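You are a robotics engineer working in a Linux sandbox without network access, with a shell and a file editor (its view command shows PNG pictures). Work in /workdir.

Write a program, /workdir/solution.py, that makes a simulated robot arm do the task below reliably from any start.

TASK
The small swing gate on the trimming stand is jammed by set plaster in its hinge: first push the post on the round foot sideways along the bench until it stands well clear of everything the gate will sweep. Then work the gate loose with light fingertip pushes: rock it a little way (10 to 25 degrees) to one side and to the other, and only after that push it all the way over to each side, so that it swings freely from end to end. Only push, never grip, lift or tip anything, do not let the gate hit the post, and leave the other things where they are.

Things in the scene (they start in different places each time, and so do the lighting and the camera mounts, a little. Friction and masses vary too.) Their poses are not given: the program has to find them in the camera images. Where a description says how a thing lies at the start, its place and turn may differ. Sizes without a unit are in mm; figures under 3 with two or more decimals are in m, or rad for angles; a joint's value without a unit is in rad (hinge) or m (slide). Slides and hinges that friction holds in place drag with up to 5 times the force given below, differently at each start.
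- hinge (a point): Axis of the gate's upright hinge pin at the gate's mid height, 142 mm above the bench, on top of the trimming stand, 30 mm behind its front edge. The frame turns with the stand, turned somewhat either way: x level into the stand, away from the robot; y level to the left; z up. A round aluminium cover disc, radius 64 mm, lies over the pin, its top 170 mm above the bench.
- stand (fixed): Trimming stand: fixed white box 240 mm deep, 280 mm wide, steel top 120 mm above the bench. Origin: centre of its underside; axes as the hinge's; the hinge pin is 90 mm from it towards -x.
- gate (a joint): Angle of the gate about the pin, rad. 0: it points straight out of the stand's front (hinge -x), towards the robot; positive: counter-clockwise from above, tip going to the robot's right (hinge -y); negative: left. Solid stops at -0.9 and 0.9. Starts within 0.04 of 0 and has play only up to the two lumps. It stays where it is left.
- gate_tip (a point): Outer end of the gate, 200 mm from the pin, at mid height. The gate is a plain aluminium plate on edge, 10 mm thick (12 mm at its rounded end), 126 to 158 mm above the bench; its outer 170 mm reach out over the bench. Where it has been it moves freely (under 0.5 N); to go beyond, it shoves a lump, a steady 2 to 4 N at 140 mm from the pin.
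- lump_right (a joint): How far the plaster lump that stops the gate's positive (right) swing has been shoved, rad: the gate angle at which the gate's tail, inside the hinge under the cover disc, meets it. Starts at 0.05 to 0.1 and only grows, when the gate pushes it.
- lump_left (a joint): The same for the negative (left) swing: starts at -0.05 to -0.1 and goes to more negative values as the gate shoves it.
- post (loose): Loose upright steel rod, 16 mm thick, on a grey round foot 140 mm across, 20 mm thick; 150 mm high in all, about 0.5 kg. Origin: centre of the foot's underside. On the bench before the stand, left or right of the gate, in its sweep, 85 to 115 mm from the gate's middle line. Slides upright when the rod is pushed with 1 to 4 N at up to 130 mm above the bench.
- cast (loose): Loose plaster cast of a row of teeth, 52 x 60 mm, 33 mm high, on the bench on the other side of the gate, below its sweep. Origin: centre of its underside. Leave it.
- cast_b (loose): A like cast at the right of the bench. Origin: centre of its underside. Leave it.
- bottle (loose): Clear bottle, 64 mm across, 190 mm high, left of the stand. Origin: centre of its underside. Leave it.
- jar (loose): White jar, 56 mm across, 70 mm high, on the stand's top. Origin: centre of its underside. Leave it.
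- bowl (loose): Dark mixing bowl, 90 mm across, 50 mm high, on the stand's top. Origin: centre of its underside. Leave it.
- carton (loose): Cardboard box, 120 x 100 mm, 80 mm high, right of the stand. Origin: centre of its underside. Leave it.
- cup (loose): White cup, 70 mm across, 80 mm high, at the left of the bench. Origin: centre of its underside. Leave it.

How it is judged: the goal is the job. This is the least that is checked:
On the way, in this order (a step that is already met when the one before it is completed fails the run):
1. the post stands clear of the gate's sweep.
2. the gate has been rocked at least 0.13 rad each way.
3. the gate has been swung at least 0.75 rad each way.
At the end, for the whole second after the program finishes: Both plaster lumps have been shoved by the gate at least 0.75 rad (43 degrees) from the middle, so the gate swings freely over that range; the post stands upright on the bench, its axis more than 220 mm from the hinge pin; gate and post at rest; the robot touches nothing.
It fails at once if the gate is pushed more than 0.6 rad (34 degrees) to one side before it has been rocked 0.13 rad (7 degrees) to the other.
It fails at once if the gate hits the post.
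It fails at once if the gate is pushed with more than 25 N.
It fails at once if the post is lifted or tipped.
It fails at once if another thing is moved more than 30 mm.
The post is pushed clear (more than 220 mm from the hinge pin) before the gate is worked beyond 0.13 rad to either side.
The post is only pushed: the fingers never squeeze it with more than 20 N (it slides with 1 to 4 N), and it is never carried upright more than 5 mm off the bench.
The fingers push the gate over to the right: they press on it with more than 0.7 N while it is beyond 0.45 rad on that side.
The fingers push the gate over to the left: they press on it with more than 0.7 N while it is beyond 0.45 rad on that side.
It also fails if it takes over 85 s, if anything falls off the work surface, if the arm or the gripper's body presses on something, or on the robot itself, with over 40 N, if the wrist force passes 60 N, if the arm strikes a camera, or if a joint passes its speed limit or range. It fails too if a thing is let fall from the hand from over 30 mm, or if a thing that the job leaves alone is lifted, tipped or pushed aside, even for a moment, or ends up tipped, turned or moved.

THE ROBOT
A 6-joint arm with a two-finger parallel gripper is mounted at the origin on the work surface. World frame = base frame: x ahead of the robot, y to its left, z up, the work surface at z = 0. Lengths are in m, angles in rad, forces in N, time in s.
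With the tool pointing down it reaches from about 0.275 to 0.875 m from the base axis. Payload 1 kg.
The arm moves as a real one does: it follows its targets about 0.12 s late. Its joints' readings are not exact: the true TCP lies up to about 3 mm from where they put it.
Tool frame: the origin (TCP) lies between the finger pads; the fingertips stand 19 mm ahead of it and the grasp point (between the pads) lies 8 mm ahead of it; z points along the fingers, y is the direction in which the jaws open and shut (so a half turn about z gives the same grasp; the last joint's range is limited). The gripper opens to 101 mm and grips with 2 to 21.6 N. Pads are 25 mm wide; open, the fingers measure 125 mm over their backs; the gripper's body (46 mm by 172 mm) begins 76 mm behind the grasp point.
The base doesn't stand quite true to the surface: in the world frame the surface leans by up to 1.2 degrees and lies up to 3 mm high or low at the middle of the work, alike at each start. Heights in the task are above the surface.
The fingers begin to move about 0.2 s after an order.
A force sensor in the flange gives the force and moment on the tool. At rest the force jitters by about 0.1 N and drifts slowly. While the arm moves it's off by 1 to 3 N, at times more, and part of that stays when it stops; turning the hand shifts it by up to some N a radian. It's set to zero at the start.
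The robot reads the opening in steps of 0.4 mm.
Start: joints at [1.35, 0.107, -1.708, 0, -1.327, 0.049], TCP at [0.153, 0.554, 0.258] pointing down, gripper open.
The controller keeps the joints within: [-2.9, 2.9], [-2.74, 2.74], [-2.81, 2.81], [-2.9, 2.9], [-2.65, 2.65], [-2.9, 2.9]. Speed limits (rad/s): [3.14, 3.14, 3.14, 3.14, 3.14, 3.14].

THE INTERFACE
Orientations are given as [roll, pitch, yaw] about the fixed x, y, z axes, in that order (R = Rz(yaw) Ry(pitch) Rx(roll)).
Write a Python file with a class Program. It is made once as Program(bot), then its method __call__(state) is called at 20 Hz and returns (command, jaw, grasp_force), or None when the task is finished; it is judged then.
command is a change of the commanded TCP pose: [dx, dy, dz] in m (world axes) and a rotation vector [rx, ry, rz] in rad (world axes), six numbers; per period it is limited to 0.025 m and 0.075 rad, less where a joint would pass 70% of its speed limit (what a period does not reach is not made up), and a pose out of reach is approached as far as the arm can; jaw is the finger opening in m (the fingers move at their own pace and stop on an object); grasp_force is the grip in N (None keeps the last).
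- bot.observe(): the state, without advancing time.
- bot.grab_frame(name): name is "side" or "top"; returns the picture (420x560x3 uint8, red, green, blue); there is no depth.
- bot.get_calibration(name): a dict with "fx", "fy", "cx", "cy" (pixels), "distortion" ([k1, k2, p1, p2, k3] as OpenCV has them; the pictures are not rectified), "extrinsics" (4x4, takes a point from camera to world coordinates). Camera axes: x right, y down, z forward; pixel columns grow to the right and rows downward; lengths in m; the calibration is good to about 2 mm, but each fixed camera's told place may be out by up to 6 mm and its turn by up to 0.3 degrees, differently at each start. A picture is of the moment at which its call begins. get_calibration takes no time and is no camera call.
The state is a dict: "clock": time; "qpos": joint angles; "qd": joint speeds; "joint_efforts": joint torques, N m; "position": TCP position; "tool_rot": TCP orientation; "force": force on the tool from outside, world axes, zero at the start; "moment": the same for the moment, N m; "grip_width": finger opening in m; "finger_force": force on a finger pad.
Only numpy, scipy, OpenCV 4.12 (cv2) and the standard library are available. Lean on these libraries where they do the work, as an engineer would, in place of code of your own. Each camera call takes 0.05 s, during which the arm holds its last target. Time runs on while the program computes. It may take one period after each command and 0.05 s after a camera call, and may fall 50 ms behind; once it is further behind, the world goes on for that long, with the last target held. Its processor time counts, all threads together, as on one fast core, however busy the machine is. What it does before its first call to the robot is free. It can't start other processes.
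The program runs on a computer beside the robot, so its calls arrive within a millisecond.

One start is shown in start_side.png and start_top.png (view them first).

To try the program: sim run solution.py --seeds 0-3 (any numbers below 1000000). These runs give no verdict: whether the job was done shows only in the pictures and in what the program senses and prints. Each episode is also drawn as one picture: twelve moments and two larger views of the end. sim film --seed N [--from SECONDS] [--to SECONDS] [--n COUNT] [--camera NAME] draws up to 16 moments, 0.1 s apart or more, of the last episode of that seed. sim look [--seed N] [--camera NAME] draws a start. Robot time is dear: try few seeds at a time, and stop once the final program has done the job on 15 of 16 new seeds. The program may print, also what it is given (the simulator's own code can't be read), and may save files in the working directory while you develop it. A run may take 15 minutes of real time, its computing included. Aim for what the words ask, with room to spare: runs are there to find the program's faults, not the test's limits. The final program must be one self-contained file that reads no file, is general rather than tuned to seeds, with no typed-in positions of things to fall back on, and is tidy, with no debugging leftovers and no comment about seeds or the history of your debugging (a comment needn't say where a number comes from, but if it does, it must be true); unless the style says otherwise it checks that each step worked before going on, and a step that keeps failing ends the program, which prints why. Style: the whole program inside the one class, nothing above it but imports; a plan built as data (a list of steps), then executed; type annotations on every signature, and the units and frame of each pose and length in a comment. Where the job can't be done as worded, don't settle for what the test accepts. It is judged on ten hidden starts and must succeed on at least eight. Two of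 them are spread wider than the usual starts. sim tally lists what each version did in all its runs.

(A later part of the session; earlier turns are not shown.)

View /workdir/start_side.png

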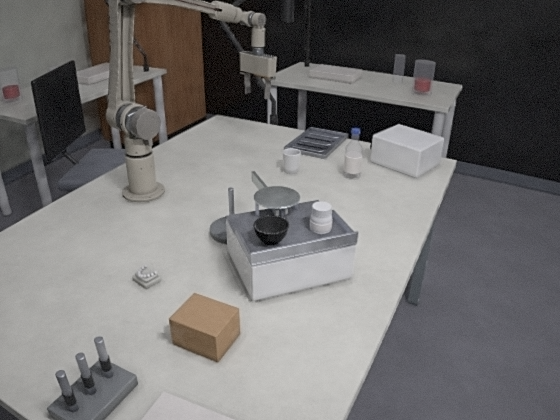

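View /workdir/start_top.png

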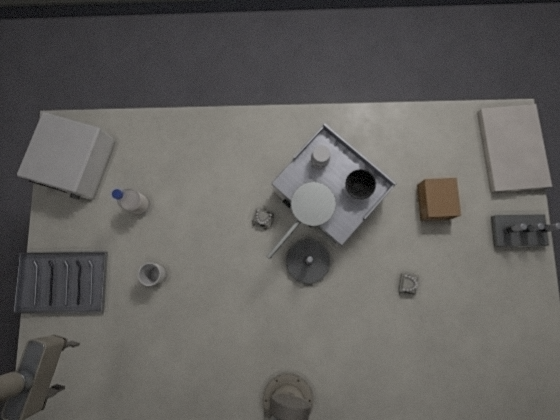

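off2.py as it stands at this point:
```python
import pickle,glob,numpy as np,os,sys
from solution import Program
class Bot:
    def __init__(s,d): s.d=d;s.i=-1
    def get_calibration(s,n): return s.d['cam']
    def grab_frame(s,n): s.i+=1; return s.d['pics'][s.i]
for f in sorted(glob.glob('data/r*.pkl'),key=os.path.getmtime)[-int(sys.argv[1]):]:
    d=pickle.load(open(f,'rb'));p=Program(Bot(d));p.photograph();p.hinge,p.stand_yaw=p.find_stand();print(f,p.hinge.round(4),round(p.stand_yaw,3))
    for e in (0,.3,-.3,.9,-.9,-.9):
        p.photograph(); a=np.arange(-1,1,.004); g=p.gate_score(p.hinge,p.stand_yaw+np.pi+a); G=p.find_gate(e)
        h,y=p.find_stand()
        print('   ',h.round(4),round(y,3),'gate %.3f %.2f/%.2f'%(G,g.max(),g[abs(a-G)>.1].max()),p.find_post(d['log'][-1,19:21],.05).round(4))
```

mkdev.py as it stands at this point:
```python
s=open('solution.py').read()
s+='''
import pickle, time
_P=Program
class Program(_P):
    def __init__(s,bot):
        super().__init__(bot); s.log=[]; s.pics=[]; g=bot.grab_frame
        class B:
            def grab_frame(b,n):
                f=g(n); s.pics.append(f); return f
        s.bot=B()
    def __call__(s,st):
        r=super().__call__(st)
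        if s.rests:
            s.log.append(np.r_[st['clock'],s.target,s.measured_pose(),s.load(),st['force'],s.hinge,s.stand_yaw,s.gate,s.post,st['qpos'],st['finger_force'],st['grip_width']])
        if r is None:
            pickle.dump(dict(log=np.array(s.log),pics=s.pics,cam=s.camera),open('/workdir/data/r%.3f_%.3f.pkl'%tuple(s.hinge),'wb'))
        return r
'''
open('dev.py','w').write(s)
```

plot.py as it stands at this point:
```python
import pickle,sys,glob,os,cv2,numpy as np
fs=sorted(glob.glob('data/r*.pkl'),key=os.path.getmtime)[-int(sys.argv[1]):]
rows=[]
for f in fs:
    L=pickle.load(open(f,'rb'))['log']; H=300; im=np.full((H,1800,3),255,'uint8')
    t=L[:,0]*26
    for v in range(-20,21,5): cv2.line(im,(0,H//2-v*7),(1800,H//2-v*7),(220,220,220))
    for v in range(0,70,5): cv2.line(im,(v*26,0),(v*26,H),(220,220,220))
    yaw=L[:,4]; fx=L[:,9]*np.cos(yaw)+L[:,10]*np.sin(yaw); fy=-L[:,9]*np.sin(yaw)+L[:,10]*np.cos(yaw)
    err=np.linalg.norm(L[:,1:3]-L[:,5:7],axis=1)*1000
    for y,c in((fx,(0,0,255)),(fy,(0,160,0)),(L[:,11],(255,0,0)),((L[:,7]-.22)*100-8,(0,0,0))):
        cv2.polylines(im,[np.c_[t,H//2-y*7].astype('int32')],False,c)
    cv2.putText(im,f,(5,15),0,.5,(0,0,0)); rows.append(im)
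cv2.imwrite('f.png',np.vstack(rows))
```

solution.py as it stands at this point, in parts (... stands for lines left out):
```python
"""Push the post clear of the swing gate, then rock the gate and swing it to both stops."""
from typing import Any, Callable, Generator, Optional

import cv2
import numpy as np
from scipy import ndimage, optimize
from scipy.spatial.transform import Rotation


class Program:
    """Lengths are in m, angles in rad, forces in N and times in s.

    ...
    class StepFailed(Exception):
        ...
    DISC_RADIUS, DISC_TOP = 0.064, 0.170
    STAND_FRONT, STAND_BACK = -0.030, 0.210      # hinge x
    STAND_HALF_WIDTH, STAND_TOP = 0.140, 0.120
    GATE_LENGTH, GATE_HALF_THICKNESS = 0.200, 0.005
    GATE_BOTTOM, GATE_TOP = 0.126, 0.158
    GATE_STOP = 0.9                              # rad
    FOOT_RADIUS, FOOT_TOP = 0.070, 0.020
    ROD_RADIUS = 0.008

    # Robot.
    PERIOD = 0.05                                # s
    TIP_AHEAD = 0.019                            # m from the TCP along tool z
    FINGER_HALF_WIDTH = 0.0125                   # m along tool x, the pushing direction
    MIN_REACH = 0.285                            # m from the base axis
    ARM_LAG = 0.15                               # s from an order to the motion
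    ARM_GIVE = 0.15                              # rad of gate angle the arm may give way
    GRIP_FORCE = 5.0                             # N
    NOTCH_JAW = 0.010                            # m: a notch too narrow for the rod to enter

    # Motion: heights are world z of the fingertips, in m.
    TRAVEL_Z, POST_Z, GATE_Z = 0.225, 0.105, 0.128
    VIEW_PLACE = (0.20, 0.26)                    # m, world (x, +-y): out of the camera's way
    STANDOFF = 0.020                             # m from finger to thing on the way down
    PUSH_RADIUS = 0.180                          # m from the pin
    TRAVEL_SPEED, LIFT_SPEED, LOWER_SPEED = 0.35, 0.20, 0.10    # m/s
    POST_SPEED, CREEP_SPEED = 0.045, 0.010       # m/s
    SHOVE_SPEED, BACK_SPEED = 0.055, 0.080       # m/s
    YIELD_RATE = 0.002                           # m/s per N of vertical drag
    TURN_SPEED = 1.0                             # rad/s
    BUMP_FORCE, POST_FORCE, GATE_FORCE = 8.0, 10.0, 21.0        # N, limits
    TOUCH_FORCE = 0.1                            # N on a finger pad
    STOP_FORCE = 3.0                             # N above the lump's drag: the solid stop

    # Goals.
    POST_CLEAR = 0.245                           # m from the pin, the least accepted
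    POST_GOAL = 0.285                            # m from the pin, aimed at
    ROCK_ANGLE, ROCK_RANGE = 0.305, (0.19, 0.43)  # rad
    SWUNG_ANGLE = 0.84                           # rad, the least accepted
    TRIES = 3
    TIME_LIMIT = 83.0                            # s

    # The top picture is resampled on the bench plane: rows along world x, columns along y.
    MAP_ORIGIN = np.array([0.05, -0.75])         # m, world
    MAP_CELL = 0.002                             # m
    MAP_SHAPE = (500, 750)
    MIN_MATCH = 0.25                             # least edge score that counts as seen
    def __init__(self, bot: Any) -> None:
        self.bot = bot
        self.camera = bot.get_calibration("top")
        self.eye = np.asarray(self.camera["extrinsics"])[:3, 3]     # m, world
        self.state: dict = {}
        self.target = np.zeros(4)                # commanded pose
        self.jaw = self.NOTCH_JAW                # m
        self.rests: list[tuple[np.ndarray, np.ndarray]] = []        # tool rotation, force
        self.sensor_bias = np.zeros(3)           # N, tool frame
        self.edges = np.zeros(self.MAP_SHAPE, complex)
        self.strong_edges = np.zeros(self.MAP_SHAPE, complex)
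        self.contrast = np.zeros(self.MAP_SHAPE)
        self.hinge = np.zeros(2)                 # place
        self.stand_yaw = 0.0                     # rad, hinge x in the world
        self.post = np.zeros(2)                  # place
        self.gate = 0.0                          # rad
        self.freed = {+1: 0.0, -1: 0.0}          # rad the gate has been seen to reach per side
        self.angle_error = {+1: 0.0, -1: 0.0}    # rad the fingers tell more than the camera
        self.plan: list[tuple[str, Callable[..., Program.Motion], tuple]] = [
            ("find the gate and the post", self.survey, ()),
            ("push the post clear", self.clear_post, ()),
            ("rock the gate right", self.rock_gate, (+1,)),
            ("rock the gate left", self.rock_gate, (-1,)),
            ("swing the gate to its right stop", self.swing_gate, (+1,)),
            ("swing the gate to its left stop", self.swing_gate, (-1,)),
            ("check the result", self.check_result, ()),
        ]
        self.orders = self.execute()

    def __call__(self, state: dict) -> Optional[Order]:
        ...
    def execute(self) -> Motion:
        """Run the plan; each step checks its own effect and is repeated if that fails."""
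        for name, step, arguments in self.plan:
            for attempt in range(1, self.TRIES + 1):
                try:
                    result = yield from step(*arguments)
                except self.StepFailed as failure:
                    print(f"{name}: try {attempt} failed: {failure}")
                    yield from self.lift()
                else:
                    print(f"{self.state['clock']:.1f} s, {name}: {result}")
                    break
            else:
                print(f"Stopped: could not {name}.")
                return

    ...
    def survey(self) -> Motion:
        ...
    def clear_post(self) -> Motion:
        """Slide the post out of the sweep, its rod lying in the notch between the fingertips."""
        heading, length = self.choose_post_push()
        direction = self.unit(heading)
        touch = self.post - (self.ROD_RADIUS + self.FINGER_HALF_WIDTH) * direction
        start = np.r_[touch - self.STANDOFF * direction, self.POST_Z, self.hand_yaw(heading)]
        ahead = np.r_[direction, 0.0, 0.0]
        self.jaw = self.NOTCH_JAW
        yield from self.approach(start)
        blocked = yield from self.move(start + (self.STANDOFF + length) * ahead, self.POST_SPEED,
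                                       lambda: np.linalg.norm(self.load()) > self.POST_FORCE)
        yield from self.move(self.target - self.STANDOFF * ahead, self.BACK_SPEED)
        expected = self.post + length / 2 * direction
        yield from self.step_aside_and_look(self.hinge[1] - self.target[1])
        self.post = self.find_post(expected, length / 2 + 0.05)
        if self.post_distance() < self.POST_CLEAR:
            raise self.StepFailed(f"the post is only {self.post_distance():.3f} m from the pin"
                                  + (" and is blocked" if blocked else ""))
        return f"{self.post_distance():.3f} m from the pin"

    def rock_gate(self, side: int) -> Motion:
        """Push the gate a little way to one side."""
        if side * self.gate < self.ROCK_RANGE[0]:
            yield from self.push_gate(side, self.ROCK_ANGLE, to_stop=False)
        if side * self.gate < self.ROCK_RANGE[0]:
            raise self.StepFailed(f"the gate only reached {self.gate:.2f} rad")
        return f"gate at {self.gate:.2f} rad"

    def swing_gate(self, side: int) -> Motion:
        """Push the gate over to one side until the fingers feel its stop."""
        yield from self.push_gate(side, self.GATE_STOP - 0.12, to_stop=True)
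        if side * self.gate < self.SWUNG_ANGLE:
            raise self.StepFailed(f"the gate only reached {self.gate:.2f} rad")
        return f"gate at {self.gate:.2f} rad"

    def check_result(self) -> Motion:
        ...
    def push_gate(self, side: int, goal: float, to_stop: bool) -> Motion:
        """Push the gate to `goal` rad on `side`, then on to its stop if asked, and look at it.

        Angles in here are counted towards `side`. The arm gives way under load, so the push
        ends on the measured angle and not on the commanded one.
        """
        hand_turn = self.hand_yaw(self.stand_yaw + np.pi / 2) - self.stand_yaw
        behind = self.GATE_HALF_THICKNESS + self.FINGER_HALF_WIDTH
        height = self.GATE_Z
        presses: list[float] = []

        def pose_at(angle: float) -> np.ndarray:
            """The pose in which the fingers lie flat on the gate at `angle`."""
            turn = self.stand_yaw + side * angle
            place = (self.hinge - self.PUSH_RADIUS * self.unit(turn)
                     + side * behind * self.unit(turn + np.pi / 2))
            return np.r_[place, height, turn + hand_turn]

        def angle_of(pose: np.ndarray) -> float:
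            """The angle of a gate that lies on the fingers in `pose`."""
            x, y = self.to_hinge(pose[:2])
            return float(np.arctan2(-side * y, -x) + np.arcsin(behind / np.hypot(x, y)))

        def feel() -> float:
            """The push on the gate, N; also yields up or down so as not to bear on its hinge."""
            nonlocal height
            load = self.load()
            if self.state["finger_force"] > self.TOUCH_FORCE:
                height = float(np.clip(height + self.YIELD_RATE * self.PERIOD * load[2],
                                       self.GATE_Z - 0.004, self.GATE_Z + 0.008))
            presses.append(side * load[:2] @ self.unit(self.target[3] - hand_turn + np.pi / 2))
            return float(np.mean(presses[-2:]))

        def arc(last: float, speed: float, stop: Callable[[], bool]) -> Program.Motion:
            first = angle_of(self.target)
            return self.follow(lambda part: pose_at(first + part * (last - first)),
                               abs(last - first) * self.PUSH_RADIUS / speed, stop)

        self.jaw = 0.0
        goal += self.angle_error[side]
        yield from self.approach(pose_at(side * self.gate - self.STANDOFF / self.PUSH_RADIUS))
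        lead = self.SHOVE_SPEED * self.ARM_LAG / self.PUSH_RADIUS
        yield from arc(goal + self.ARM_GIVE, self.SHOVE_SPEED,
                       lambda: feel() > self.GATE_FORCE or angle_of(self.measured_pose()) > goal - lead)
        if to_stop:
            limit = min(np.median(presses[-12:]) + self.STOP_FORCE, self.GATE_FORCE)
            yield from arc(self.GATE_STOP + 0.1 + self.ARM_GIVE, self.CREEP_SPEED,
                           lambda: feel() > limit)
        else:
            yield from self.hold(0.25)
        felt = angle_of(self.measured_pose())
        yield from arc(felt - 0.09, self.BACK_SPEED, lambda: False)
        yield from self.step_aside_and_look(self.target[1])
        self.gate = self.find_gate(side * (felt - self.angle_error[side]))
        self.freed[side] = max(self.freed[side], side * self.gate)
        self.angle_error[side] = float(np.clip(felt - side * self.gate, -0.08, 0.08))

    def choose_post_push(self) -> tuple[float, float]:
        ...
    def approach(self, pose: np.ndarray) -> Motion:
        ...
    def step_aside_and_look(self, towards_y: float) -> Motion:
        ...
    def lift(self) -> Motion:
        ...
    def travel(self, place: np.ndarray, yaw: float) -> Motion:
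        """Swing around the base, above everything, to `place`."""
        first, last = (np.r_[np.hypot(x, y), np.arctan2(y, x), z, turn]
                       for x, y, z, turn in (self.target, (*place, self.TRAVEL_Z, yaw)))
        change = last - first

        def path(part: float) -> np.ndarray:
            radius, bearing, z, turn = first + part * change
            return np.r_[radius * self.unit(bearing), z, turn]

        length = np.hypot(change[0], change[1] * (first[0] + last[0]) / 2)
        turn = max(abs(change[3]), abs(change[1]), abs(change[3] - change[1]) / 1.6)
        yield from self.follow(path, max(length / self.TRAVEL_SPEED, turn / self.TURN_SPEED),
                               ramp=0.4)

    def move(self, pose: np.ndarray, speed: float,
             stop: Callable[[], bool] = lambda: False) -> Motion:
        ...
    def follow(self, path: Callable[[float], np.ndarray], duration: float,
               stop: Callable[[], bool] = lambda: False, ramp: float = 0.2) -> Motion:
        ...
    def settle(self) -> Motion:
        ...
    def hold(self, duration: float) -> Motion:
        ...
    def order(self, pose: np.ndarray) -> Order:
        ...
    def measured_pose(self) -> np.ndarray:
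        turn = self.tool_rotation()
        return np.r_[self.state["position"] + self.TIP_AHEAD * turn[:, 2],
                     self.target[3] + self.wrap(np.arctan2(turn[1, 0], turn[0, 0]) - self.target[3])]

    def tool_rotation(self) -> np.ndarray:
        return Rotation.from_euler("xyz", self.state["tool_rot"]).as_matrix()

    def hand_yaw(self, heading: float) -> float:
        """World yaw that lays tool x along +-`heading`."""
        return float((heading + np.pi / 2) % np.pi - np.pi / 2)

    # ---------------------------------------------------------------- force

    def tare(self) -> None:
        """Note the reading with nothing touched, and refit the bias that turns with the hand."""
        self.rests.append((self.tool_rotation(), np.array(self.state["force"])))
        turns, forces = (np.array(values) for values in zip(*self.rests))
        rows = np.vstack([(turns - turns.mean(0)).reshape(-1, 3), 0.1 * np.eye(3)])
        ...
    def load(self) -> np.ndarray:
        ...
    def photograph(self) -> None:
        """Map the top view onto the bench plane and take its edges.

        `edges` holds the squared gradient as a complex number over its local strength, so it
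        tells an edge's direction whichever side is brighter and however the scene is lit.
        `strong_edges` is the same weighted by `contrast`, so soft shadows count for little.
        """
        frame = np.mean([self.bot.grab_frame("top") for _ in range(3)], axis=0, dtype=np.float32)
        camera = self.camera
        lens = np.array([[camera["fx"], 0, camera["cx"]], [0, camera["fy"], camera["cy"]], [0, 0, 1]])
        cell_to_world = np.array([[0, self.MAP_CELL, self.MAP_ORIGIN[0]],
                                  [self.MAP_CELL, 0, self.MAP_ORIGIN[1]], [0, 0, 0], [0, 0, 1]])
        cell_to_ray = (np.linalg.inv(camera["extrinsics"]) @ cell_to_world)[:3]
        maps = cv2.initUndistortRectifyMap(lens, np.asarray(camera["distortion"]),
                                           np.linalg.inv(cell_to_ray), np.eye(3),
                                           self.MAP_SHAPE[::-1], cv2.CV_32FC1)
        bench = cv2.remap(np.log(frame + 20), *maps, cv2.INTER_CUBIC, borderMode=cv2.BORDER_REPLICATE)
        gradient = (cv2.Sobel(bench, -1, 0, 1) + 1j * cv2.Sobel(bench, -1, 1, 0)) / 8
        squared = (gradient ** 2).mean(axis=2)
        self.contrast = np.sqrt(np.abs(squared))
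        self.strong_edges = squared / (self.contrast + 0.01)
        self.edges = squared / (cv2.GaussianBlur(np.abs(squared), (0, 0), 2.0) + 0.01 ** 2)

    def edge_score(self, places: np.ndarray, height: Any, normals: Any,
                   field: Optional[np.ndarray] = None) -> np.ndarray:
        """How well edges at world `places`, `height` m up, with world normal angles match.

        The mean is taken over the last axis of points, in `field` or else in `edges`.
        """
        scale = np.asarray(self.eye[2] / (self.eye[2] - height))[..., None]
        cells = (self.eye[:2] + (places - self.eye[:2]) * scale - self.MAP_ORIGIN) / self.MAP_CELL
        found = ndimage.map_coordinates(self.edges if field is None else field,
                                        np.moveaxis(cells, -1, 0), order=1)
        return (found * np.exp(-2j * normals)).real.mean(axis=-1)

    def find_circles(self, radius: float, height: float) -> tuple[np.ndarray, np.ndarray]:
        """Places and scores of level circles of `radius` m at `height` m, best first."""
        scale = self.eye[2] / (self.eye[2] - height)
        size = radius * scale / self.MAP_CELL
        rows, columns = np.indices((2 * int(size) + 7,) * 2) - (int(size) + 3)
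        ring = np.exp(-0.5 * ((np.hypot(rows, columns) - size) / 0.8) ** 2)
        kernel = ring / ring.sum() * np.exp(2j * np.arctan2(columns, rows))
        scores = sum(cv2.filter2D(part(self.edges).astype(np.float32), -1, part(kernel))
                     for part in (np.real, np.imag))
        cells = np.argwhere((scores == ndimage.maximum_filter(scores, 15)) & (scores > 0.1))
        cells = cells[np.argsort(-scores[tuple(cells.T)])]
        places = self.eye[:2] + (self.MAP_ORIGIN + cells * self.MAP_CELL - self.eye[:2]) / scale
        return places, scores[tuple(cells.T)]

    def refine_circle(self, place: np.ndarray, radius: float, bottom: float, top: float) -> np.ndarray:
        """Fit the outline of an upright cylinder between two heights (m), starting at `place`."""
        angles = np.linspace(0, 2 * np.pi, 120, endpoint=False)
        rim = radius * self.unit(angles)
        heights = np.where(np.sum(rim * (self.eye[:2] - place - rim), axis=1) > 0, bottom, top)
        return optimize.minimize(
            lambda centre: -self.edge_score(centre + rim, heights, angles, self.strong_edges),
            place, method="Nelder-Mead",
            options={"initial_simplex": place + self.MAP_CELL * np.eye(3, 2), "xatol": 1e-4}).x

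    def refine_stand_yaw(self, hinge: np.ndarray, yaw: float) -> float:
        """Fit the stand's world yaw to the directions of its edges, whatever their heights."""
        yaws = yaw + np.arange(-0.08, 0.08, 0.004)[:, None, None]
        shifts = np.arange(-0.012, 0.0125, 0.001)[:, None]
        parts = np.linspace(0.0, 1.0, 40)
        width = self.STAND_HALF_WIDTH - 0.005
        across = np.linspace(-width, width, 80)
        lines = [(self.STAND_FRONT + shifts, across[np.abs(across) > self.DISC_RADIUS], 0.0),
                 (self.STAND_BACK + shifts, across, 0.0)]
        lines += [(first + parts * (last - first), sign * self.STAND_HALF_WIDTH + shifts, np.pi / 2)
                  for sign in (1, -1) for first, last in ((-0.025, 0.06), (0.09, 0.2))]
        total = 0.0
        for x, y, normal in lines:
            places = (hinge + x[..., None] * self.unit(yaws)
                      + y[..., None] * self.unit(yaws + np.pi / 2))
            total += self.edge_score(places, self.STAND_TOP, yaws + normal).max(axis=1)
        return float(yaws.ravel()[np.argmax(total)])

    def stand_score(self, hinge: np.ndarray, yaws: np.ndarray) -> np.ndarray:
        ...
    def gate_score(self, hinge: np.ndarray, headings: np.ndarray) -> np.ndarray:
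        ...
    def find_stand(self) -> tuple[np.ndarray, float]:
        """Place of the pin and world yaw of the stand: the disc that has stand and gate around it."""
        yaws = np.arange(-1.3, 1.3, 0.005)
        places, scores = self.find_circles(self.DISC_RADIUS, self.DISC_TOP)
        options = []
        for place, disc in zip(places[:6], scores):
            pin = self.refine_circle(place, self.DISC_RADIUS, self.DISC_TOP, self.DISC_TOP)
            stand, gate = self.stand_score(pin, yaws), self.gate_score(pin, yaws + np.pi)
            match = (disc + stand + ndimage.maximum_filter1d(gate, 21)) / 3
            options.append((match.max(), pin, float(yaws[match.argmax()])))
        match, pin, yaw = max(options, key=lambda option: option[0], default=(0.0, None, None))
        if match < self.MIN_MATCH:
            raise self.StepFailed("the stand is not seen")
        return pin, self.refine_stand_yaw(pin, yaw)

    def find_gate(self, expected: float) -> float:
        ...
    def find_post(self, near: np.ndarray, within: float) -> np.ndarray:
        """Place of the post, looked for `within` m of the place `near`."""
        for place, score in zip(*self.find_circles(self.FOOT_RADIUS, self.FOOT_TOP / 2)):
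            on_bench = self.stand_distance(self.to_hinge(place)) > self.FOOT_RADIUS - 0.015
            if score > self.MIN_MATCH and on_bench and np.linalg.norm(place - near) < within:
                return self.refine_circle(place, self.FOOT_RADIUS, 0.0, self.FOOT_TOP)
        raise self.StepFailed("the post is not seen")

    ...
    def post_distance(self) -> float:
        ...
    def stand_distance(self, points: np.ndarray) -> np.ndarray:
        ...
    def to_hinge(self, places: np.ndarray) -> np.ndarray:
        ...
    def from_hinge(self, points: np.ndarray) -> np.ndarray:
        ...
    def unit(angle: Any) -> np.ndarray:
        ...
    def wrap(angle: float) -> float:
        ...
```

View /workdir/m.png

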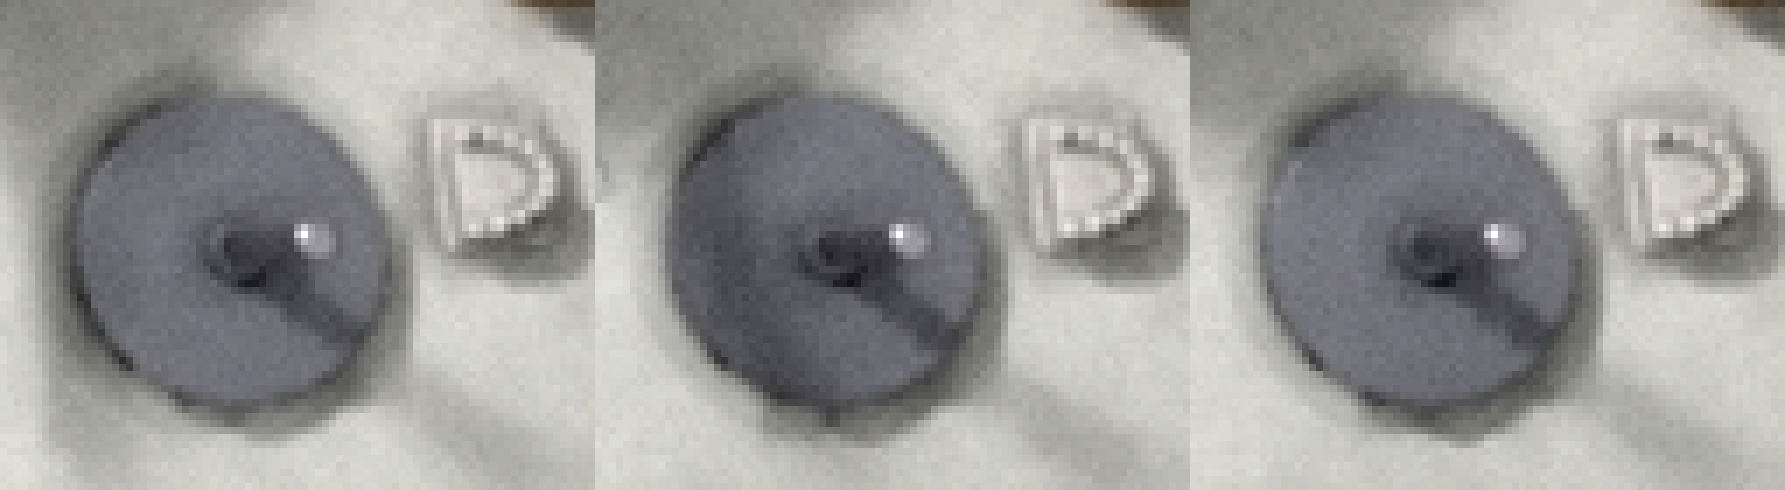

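```bash
cd /workdir; python3 - <<'E'
s=open('solution.py').read()
def rep(a,b):
    global s
    assert s.count(a)==1,a
    s=s.replace(a,b)
def between(a,b,new):
    global s
    i=s.index(a); j=s.index(b,i); s=s[:i]+new+s[j:]
between('    def edge_score(','    def find_circles','''    def sample(self, field: np.ndarray, places: np.ndarray, height: Any) -> np.ndarray:
        """The values of a bench map where points at world `places`, `height` m up, are seen."""
        scale = np.asarray(self.eye[2] / (self.eye[2] - height))[..., None]
        cells = (self.eye[:2] + (places - self.eye[:2]) * scale - self.MAP_ORIGIN) / self.MAP_CELL
        return ndimage.map_coordinates(field, np.moveaxis(cells, -1, 0), order=1)

    def edge_score(self, places: np.ndarray, height: float, normals: np.ndarray) -> np.ndarray:
        """Mean match, along the last axis of points, to edges with these world normal angles."""
        return (self.sample(self.edges, places, height) * np.exp(-2j * normals)).real.mean(axis=-1)

''')
between('    def refine_circle(','    def refine_stand_yaw','''    def places_around(self, place: np.ndarray, span: float) -> np.ndarray:
        """A 17 by 17 grid of places within `span` m of `place`, shaped (289, 1, 2)."""
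        return place + span / 8 * (np.indices((17, 17)).reshape(2, -1).T[:, None] - 8)

    def refine_disc(self, place: np.ndarray) -> np.ndarray:
        angles = np.linspace(0, 2 * np.pi, 90, endpoint=False)
        centres = self.places_around(place, 0.004)
        scores = self.edge_score(centres + self.DISC_RADIUS * self.unit(angles), self.DISC_TOP, angles)
        return centres[scores.argmax(), 0]

    def refine_post(self, place: np.ndarray) -> np.ndarray:
        """Fit the dark outline of the foot and the bright top of the rod, starting at `place`."""
        angles = np.linspace(0, 2 * np.pi, 90, endpoint=False)
        outwards = self.unit(angles)
        facing = outwards @ (self.eye[:2] - place) > self.FOOT_RADIUS
        centres = self.places_around(place, 0.008)
        foot = self.sample(self.slopes, centres + self.FOOT_RADIUS * outwards,
                           np.where(facing, 0.0, self.FOOT_TOP))
        rod = self.sample(self.slopes, centres + self.ROD_RADIUS * outwards, self.ROD_TOP)
        scores = ((foot - 0.5 * rod) * np.exp(-1j * angles)).real.mean(axis=1)
        return centres[scores.argmax(), 0]

''')
rep("self.refine_circle(place, self.DISC_RADIUS, self.DISC_TOP, self.DISC_TOP)","self.refine_disc(place)")
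rep("self.refine_circle(place, self.FOOT_RADIUS, 0.0, self.FOOT_TOP)","self.refine_post(place)")
rep("ROD_RADIUS = 0.008","ROD_RADIUS, ROD_TOP = 0.008, 0.150")
rep("self.strong_edges = squared / (self.contrast + 0.01)","self.slopes = gradient.mean(axis=2)")
rep("self.strong_edges = np.zeros","self.slopes = np.zeros")
rep("        `strong_edges` is the same weighted by `contrast`, so soft shadows count for little.\n","        `slopes` is the plain gradient of log brightness, x + iy, and `contrast` its strength.\n")
rep("ndimage, optimize","ndimage")
open('solution.py','w').write(s)
E
python3 off.py | cut -c1-88;python3 off2.py 1; python3 mkdev.py; sim run dev.py --seeds 0-2; python3 plot.py 3
```

View /workdir/f.png

```text
0 [ 0.623 -0.046] yaw -0.104 gate -0.008 [-0.119 -0.113] g 1.23/0.35 s 1.03/0.43 disc [1
1 [0.634 0.078] yaw -0.362 gate 0.024 [-0.121 -0.086] g 1.20/0.36 s 0.96/0.35 disc [1.27
2 [0.631 0.015] yaw -0.207 gate 0.032 [-0.121 -0.096] g 1.35/0.46 s 0.90/0.30 disc [1.17
3 [0.592 0.104] yaw -0.371 gate -0.028 [-0.124  0.097] g 1.33/0.30 s 0.71/0.36 disc [1.2
4 [ 0.609 -0.14 ] yaw 0.073 gate 0.024 [-0.118 -0.111] g 1.27/0.53 s 1.03/0.32 disc [1.4
5 [ 0.641 -0.055] yaw -0.611 gate 0.020 [-0.114 -0.1  ] g 1.10/0.32 s 0.91/0.30 disc [1.
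6 [ 0.631 -0.043] yaw -0.071 gate -0.020 [-0.117  0.103] g 1.00/0.33 s 1.13/0.36 disc [1
7 [0.62  0.196] yaw 0.087 gate -0.040 [-0.116 -0.1  ] g 1.61/0.35 s 1.38/0.51 disc [1.38
8 [0.62  0.071] yaw 0.218 gate 0.044 [-0.117  0.096] g 0.88/0.43 s 0.97/0.33 disc [1.32 
9 [ 0.569 -0.141] yaw 0.318 gate 0.068 [-0.118  0.111] g 0.87/0.31 s 0.76/0.33 disc [1.2
10 [ 0.664 -0.05 ] yaw -0.176 gate -0.012 [-0.122 -0.086] g 0.72/0.68 s 1.01/0.30 disc [
11 [0.596 0.078] yaw -0.567 gate -0.016 [-0.124  0.111] g 0.91/0.54 s 0.88/0.44 disc [1.
data/r0.608_-0.140.pkl [ 0.6086 -0.1404] 0.071
    [ 0.6086 -0.1404] 0.071 gate 0.028 1.25/0.28 [ 0.4078 -0.3393]
    [ 0.6081 -0.1404] 0.265 gate 0.300 1.20/0.35 [ 0.4078 -0.3404]
    [ 0.6086 -0.1404] -0.074 gate -0.244 0.94/0.25 [ 0.4078 -0.3394]
    [ 0.6086 -0.1404] 0.885 gate 0.892 1.40/0.42 [ 0.4078 -0.3394]
    [ 0.6086 -0.1404] -0.918 gate -0.904 1.15/0.19 [ 0.4078 -0.3394]
    [ 0.6086 -0.1404] -0.921 gate -0.904 1.13/0.24 [ 0.4088 -0.3394]
seed 0: ran (57.69 s, 0.34 s of it while the program computed)
  peaks (forces smoothed over 0.04 s; joint_speed as a share of its limit): {'wrist_N': 10.83, 'joint_speed': 0.32}
  printed:
    0.8 s, find the gate and the post: pin at [0.634 0.078] m, stand turned -0.36 rad, post at [0.49  0.041] m
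    12.3 s, push the post clear: 0.278 m from the pin
    19.7 s, rock the gate right: gate at 0.29 rad
    28.2 s, rock the gate left: gate at -0.32 rad
    40.7 s, swing the gate to its right stop: gate at 0.88 rad
    55.7 s, swing the gate to its left stop: gate at -0.90 rad
    56.2 s, check the result: gate freed from -0.90 to 0.88 rad, post 0.278 m from the pin
seed 1: ran (60.03 s, 0.28 s of it while the program computed)
  peaks (forces smoothed over 0.04 s; joint_speed as a share of its limit): {'wrist_N': 11.53, 'joint_speed': 0.31}
  printed:
    0.8 s, find the gate and the post: pin at [ 0.623 -0.046] m, stand turned -0.10 rad, post at [ 0.493 -0.146] m
    12.9 s, push the post clear: 0.275 m from the pin
    20.7 s, rock the gate right: gate at 0.24 rad
    29.1 s, rock the gate left: gate at -0.34 rad
    42.6 s, swing the gate to its right stop: gate at 0.88 rad
    58.1 s, swing the gate to its left stop: gate at -0.90 rad
    58.6 s, check the result: gate freed from -0.90 to 0.88 rad, post 0.275 m from the pin
seed 2: ran (57.9 s, 0.2 s of it while the program computed)
  peaks (forces smoothed over 0.04 s; joint_speed as a share of its limit): {'wrist_N': 10.99, 'joint_speed': 0.33}
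  printed:
    0.8 s, find the gate and the post: pin at [0.631 0.015] m, stand turned -0.20 rad, post at [ 0.492 -0.054] m
    12.7 s, push the post clear: 0.280 m from the pin
    20.1 s, rock the gate right: gate at 0.30 rad
    28.9 s, rock the gate left: gate at -0.30 rad
    41.7 s, swing the gate to its right stop: gate at 0.91 rad
    56.0 s, swing the gate to its left stop: gate at -0.89 rad
    56.5 s, check the result: gate freed from -0.89 to 0.91 rad, post 0.280 m from the pin
seed 0 drawn, picture: /workdir/pics/film_17_0.png
seed 1 drawn, picture: /workdir/pics/film_17_1.png
seed 2 drawn, picture: /workdir/pics/film_17_2.png
3 run
```

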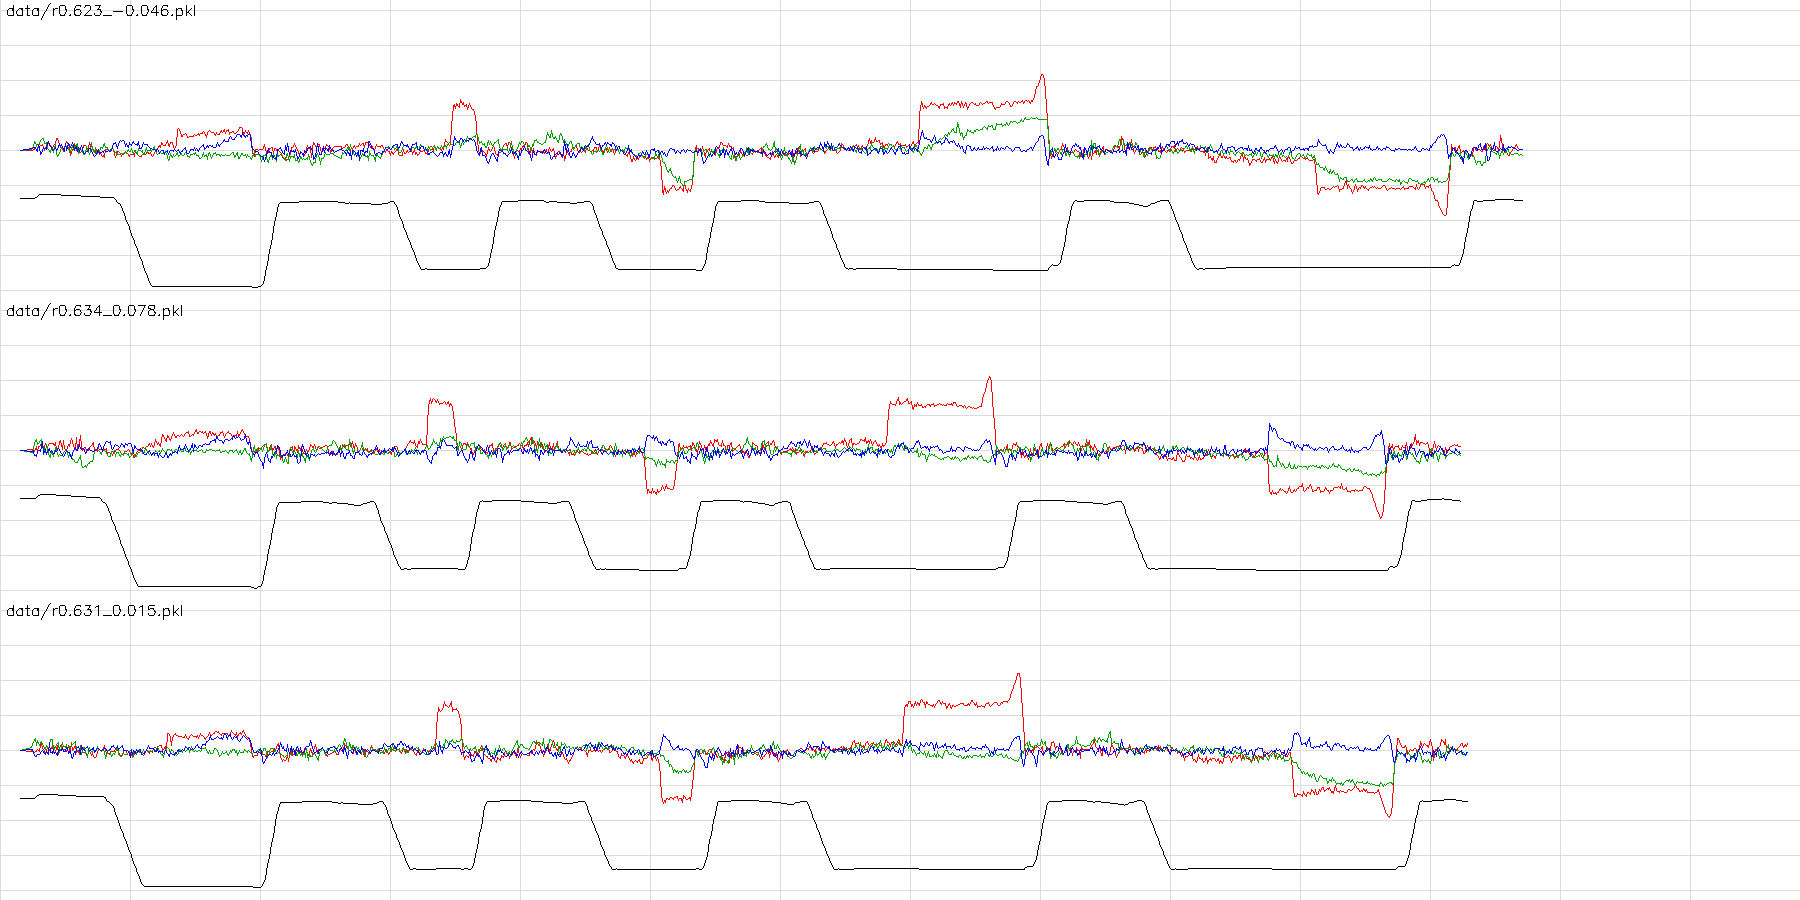

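```bash
cd /workdir; python3 - <<'E'
s=open('solution.py').read()
def rep(a,b):
    global s
    assert s.count(a)==1,a
    s=s.replace(a,b)
def between(a,b,new):
    global s
    i=s.index(a); j=s.index(b,i); s=s[:i]+new+s[j:]
between('        hand_turn = self.hand_yaw','        def angle_of','''        hand_turn = self.hand_yaw(self.stand_yaw + np.pi / 2, self.hinge) - self.stand_yaw
        behind = self.GATE_HALF_THICKNESS + self.FINGER_HALF_WIDTH
        give = np.zeros(2)                       # m yielded along the gate (outwards) and upwards
        presses: list[float] = []

        def pose_at(angle: float) -> np.ndarray:
            """The pose in which the fingers lie flat on the gate at `angle`."""
            turn = self.stand_yaw + side * angle
            place = (self.hinge - (self.PUSH_RADIUS + give[0]) * self.unit(turn)
                     + side * behind * self.unit(turn + np.pi / 2))
            return np.r_[place, self.GATE_Z + give[1], self.reachable_yaw(turn + hand_turn, place)]

''')
between('        def feel(','        def arc(','''        def feel() -> float:
            """The push on the gate, N; the fingers yield to whatever drags along its face."""
            turn = self.stand_yaw + side * angle_of(self.target)
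            load = self.load()
            if self.state["finger_force"] > self.TOUCH_FORCE:
                rubbing = np.array([-load[:2] @ self.unit(turn), load[2]])
                give[:] = np.clip(give + self.YIELD_RATE * self.PERIOD * rubbing,
                                  (-0.010, -0.004), (0.006, 0.008))
            presses.append(side * load[:2] @ self.unit(turn + np.pi / 2))
            return float(np.mean(presses[-2:]))

''')
rep('''            limit = min(np.median(presses[-12:]) + self.STOP_FORCE, self.GATE_FORCE)
''','''            self.lump_drag[side] = max(self.lump_drag[side], float(np.median(presses[-12:])))
            limit = min(self.lump_drag[side] + self.STOP_FORCE, self.GATE_FORCE)
''')
rep("        self.plan:","        self.lump_drag = {+1: 0.0, -1: 0.0}      # N at the fingers\n        self.plan:")
rep("m/s per N of vertical drag","m/s per N of rubbing")
between('    def hand_yaw(','    # ---------------------------------------------------------------- force','''    def hand_yaw(self, heading: float, place: np.ndarray) -> float:
        """World yaw that lays tool x along +-`heading` with the least wrist turn at `place`."""
        bearing = np.arctan2(place[1], place[0])
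        return float(bearing + self.wrap(2 * (heading - bearing)) / 2)

    def reachable_yaw(self, yaw: float, place: np.ndarray) -> float:
        """The world yaw nearest to `yaw` that the last joint can give at `place`."""
        bearing = np.arctan2(place[1], place[0])
        return float(np.clip(yaw, bearing - self.WRIST_RANGE, bearing + self.WRIST_RANGE))

''')
rep('''        start = np.r_[touch - self.STANDOFF * direction, self.POST_Z, self.hand_yaw(heading)]
''','''        start = np.r_[touch - self.STANDOFF * direction, self.POST_Z, self.hand_yaw(heading, touch)]
''')
rep('''        first, last = (np.r_[np.hypot''','''        yaw = self.reachable_yaw(yaw, place)
        first, last = (np.r_[np.hypot''')
rep("    GRIP_FORCE =","    WRIST_RANGE = 2.7                            # rad between tool yaw and the arm's bearing\n    GRIP_FORCE =")
rep("    ROCK_ANGLE, ROCK_RANGE = 0.305, (0.19, 0.43)  # rad\n    SWUNG_ANGLE = 0.84                           # rad, the least accepted\n",
    "    ROCK_ANGLE, ROCKED_ANGLE = 0.305, 0.19       # rad, aimed at and the least accepted\n    CREEP_ANGLE = 0.76                           # rad, from where the stop is felt for\n    SWUNG_ANGLE = 0.82                           # rad, the least accepted\n")
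s=s.replace("self.ROCK_RANGE[0]","self.ROCKED_ANGLE")
rep("self.GATE_STOP - 0.12","self.CREEP_ANGLE")
rep("0.045, 0.010 ","0.045, 0.012 ")
rep("NOTCH_JAW = 0.010","NOTCH_JAW = 0.011")
open('solution.py','w').write(s)
E
python3 mkdev.py
# fault injection: 12 mm error across the push in the first post estimate, and a premature stop on the first swing
cp dev.py fault.py; cat >> fault.py <<'E'
_Q=Program
class Program(_Q):
    n=0
    def survey(s):
        r=yield from super().survey()
        s.post=s.post+0.012*s.unit(s.choose_post_push()[0]+np.pi/2)
        return r
    def swing_gate(s,side):
        s.n+=1; s.STOP_FORCE=-2 if s.n==1 else 3.0
        return (yield from super().swing_gate(side))
E
sim run fault.py --seeds 4-5;  sim run dev.py --seeds 6-9; python3 plot.py 6
cat > chk.py <<'E'
import pickle,glob,os,sys,numpy as np
for f in sorted(glob.glob('data/r*.pkl'),key=os.path.getmtime)[-int(sys.argv[1]):]:
    L=pickle.load(open(f,'rb'))['log']; ff=L[:,-2]; dz=np.r_[0,np.diff(L[:,3])]
    print(f,'q6 %.2f %.2f'%(L[:,26].min(),L[:,26].max()),'maxF %.1f'%np.linalg.norm(L[:,9:12],axis=1).max(),'contact while lowering/travelling',(ff[(dz<-.002)|(L[:,3]>.15)]).max())
E
python3 chk.py 6
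```

View /workdir/f.png

```text
seed 4: ran (66.44 s, 0.34 s of it while the program computed)
  peaks (forces smoothed over 0.04 s; joint_speed as a share of its limit): {'wrist_N': 10.57, 'joint_speed': 0.32}
  printed:
    0.8 s, find the gate and the post: pin at [ 0.641 -0.055] m, stand turned -0.61 rad, post at [ 0.491 -0.072] m
    12.8 s, push the post clear: 0.289 m from the pin
    20.7 s, rock the gate right: gate at 0.30 rad
    29.6 s, rock the gate left: gate at -0.27 rad
    swing the gate to its right stop: try 1 failed: the gate only reached 0.76 rad
    49.7 s, swing the gate to its right stop: gate at 0.92 rad
    64.5 s, swing the gate to its left stop: gate at -0.87 rad
    64.9 s, check the result: gate freed from -0.87 to 0.92 rad, post 0.289 m from the pin
seed 5: ran (64.02 s, 0.32 s of it while the program computed)
  peaks (forces smoothed over 0.04 s; joint_speed as a share of its limit): {'wrist_N': 10.7, 'joint_speed': 0.36}
  printed:
    0.8 s, find the gate and the post: pin at [0.592 0.104] m, stand turned -0.37 rad, post at [0.512 0.239] m
    12.1 s, push the post clear: 0.252 m from the pin
    20.3 s, rock the gate right: gate at 0.32 rad
    28.5 s, rock the gate left: gate at -0.32 rad
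    swing the gate to its right stop: try 1 failed: the gate only reached 0.72 rad
    47.5 s, swing the gate to its right stop: gate at 0.92 rad
    62.1 s, swing the gate to its left stop: gate at -0.92 rad
    62.6 s, check the result: gate freed from -0.92 to 0.92 rad, post 0.253 m from the pin
seed 4 drawn, picture: /workdir/pics/film_19_4.png
seed 5 drawn, picture: /workdir/pics/film_19_5.png
2 run
seed 6: ran (59.68 s, 0.23 s of it while the program computed)
  peaks (forces smoothed over 0.04 s; joint_speed as a share of its limit): {'wrist_N': 10.34, 'joint_speed': 0.29}
  printed:
    0.8 s, find the gate and the post: pin at [ 0.63  -0.043] m, stand turned -0.07 rad, post at [0.522 0.068] m
    13.3 s, push the post clear: 0.282 m from the pin
    22.8 s, rock the gate right: gate at 0.30 rad
    31.4 s, rock the gate left: gate at -0.27 rad
    43.3 s, swing the gate to its right stop: gate at 0.89 rad
    57.8 s, swing the gate to its left stop: gate at -0.88 rad
    58.2 s, check the result: gate freed from -0.88 to 0.89 rad, post 0.283 m from the pin
seed 7: ran (56.63 s, 0.23 s of it while the program computed)
  peaks (forces smoothed over 0.04 s; joint_speed as a share of its limit): {'wrist_N': 10.53, 'joint_speed': 0.31}
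  printed:
    0.8 s, find the gate and the post: pin at [0.62  0.197] m, stand turned 0.09 rad, post at [0.513 0.086] m
    11.9 s, push the post clear: 0.282 m from the pin
    19.2 s, rock the gate right: gate at 0.29 rad
    27.5 s, rock the gate left: gate at -0.29 rad
    40.0 s, swing the gate to its right stop: gate at 0.90 rad
    54.7 s, swing the gate to its left stop: gate at -0.89 rad
    55.2 s, check the result: gate freed from -0.89 to 0.90 rad, post 0.282 m from the pin
seed 8: ran (58.63 s, 0.33 s of it while the program computed)
  peaks (forces smoothed over 0.04 s; joint_speed as a share of its limit): {'wrist_N': 10.01, 'joint_speed': 0.35}
  printed:
    0.8 s, find the gate and the post: pin at [0.62  0.071] m, stand turned 0.23 rad, post at [0.484 0.139] m
    13.3 s, push the post clear: 0.280 m from the pin
    21.1 s, rock the gate right: gate at 0.28 rad
    29.9 s, rock the gate left: gate at -0.27 rad
    42.4 s, swing the gate to its right stop: gate at 0.90 rad
    56.7 s, swing the gate to its left stop: gate at -0.91 rad
    57.1 s, check the result: gate freed from -0.91 to 0.90 rad, post 0.280 m from the pin
seed 9: ran (54.91 s, 0.21 s of it while the program computed)
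  peaks (forces smoothed over 0.04 s; joint_speed as a share of its limit): {'wrist_N': 10.87, 'joint_speed': 0.41}
  printed:
    0.8 s, find the gate and the post: pin at [ 0.569 -0.14 ] m, stand turned 0.32 rad, post at [ 0.423 -0.072] m
    12.0 s, push the post clear: 0.281 m from the pin
    18.9 s, rock the gate right: gate at 0.29 rad
    26.8 s, rock the gate left: gate at -0.33 rad
    38.7 s, swing the gate to its right stop: gate at 0.90 rad
    53.0 s, swing the gate to its left stop: gate at -0.90 rad
    53.5 s, check the result: gate freed from -0.90 to 0.90 rad, post 0.282 m from the pin
seed 6 drawn, picture: /workdir/pics/film_23_6.png
seed 7 drawn, picture: /workdir/pics/film_23_7.png
seed 8 drawn, picture: /workdir/pics/film_23_8.png
seed 9 drawn, picture: /workdir/pics/film_23_9.png
4 run
data/r0.641_-0.055.pkl q6 -2.61 0.87 maxF 10.2 contact while lowering/travelling 0.0
data/r0.592_0.104.pkl q6 -2.21 0.63 maxF 11.3 contact while lowering/travelling 0.0
data/r0.620_0.197.pkl q6 -2.57 0.17 maxF 11.1 contact while lowering/travelling 0.0
data/r0.630_-0.043.pkl q6 -2.65 1.79 maxF 10.4 contact while lowering/travelling 0.0
data/r0.569_-0.140.pkl q6 -0.37 2.10 maxF 10.9 contact while lowering/travelling 0.0
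data/r0.620_0.071.pkl q6 -0.29 2.79 maxF 10.6 contact while lowering/travelling 0.0
```

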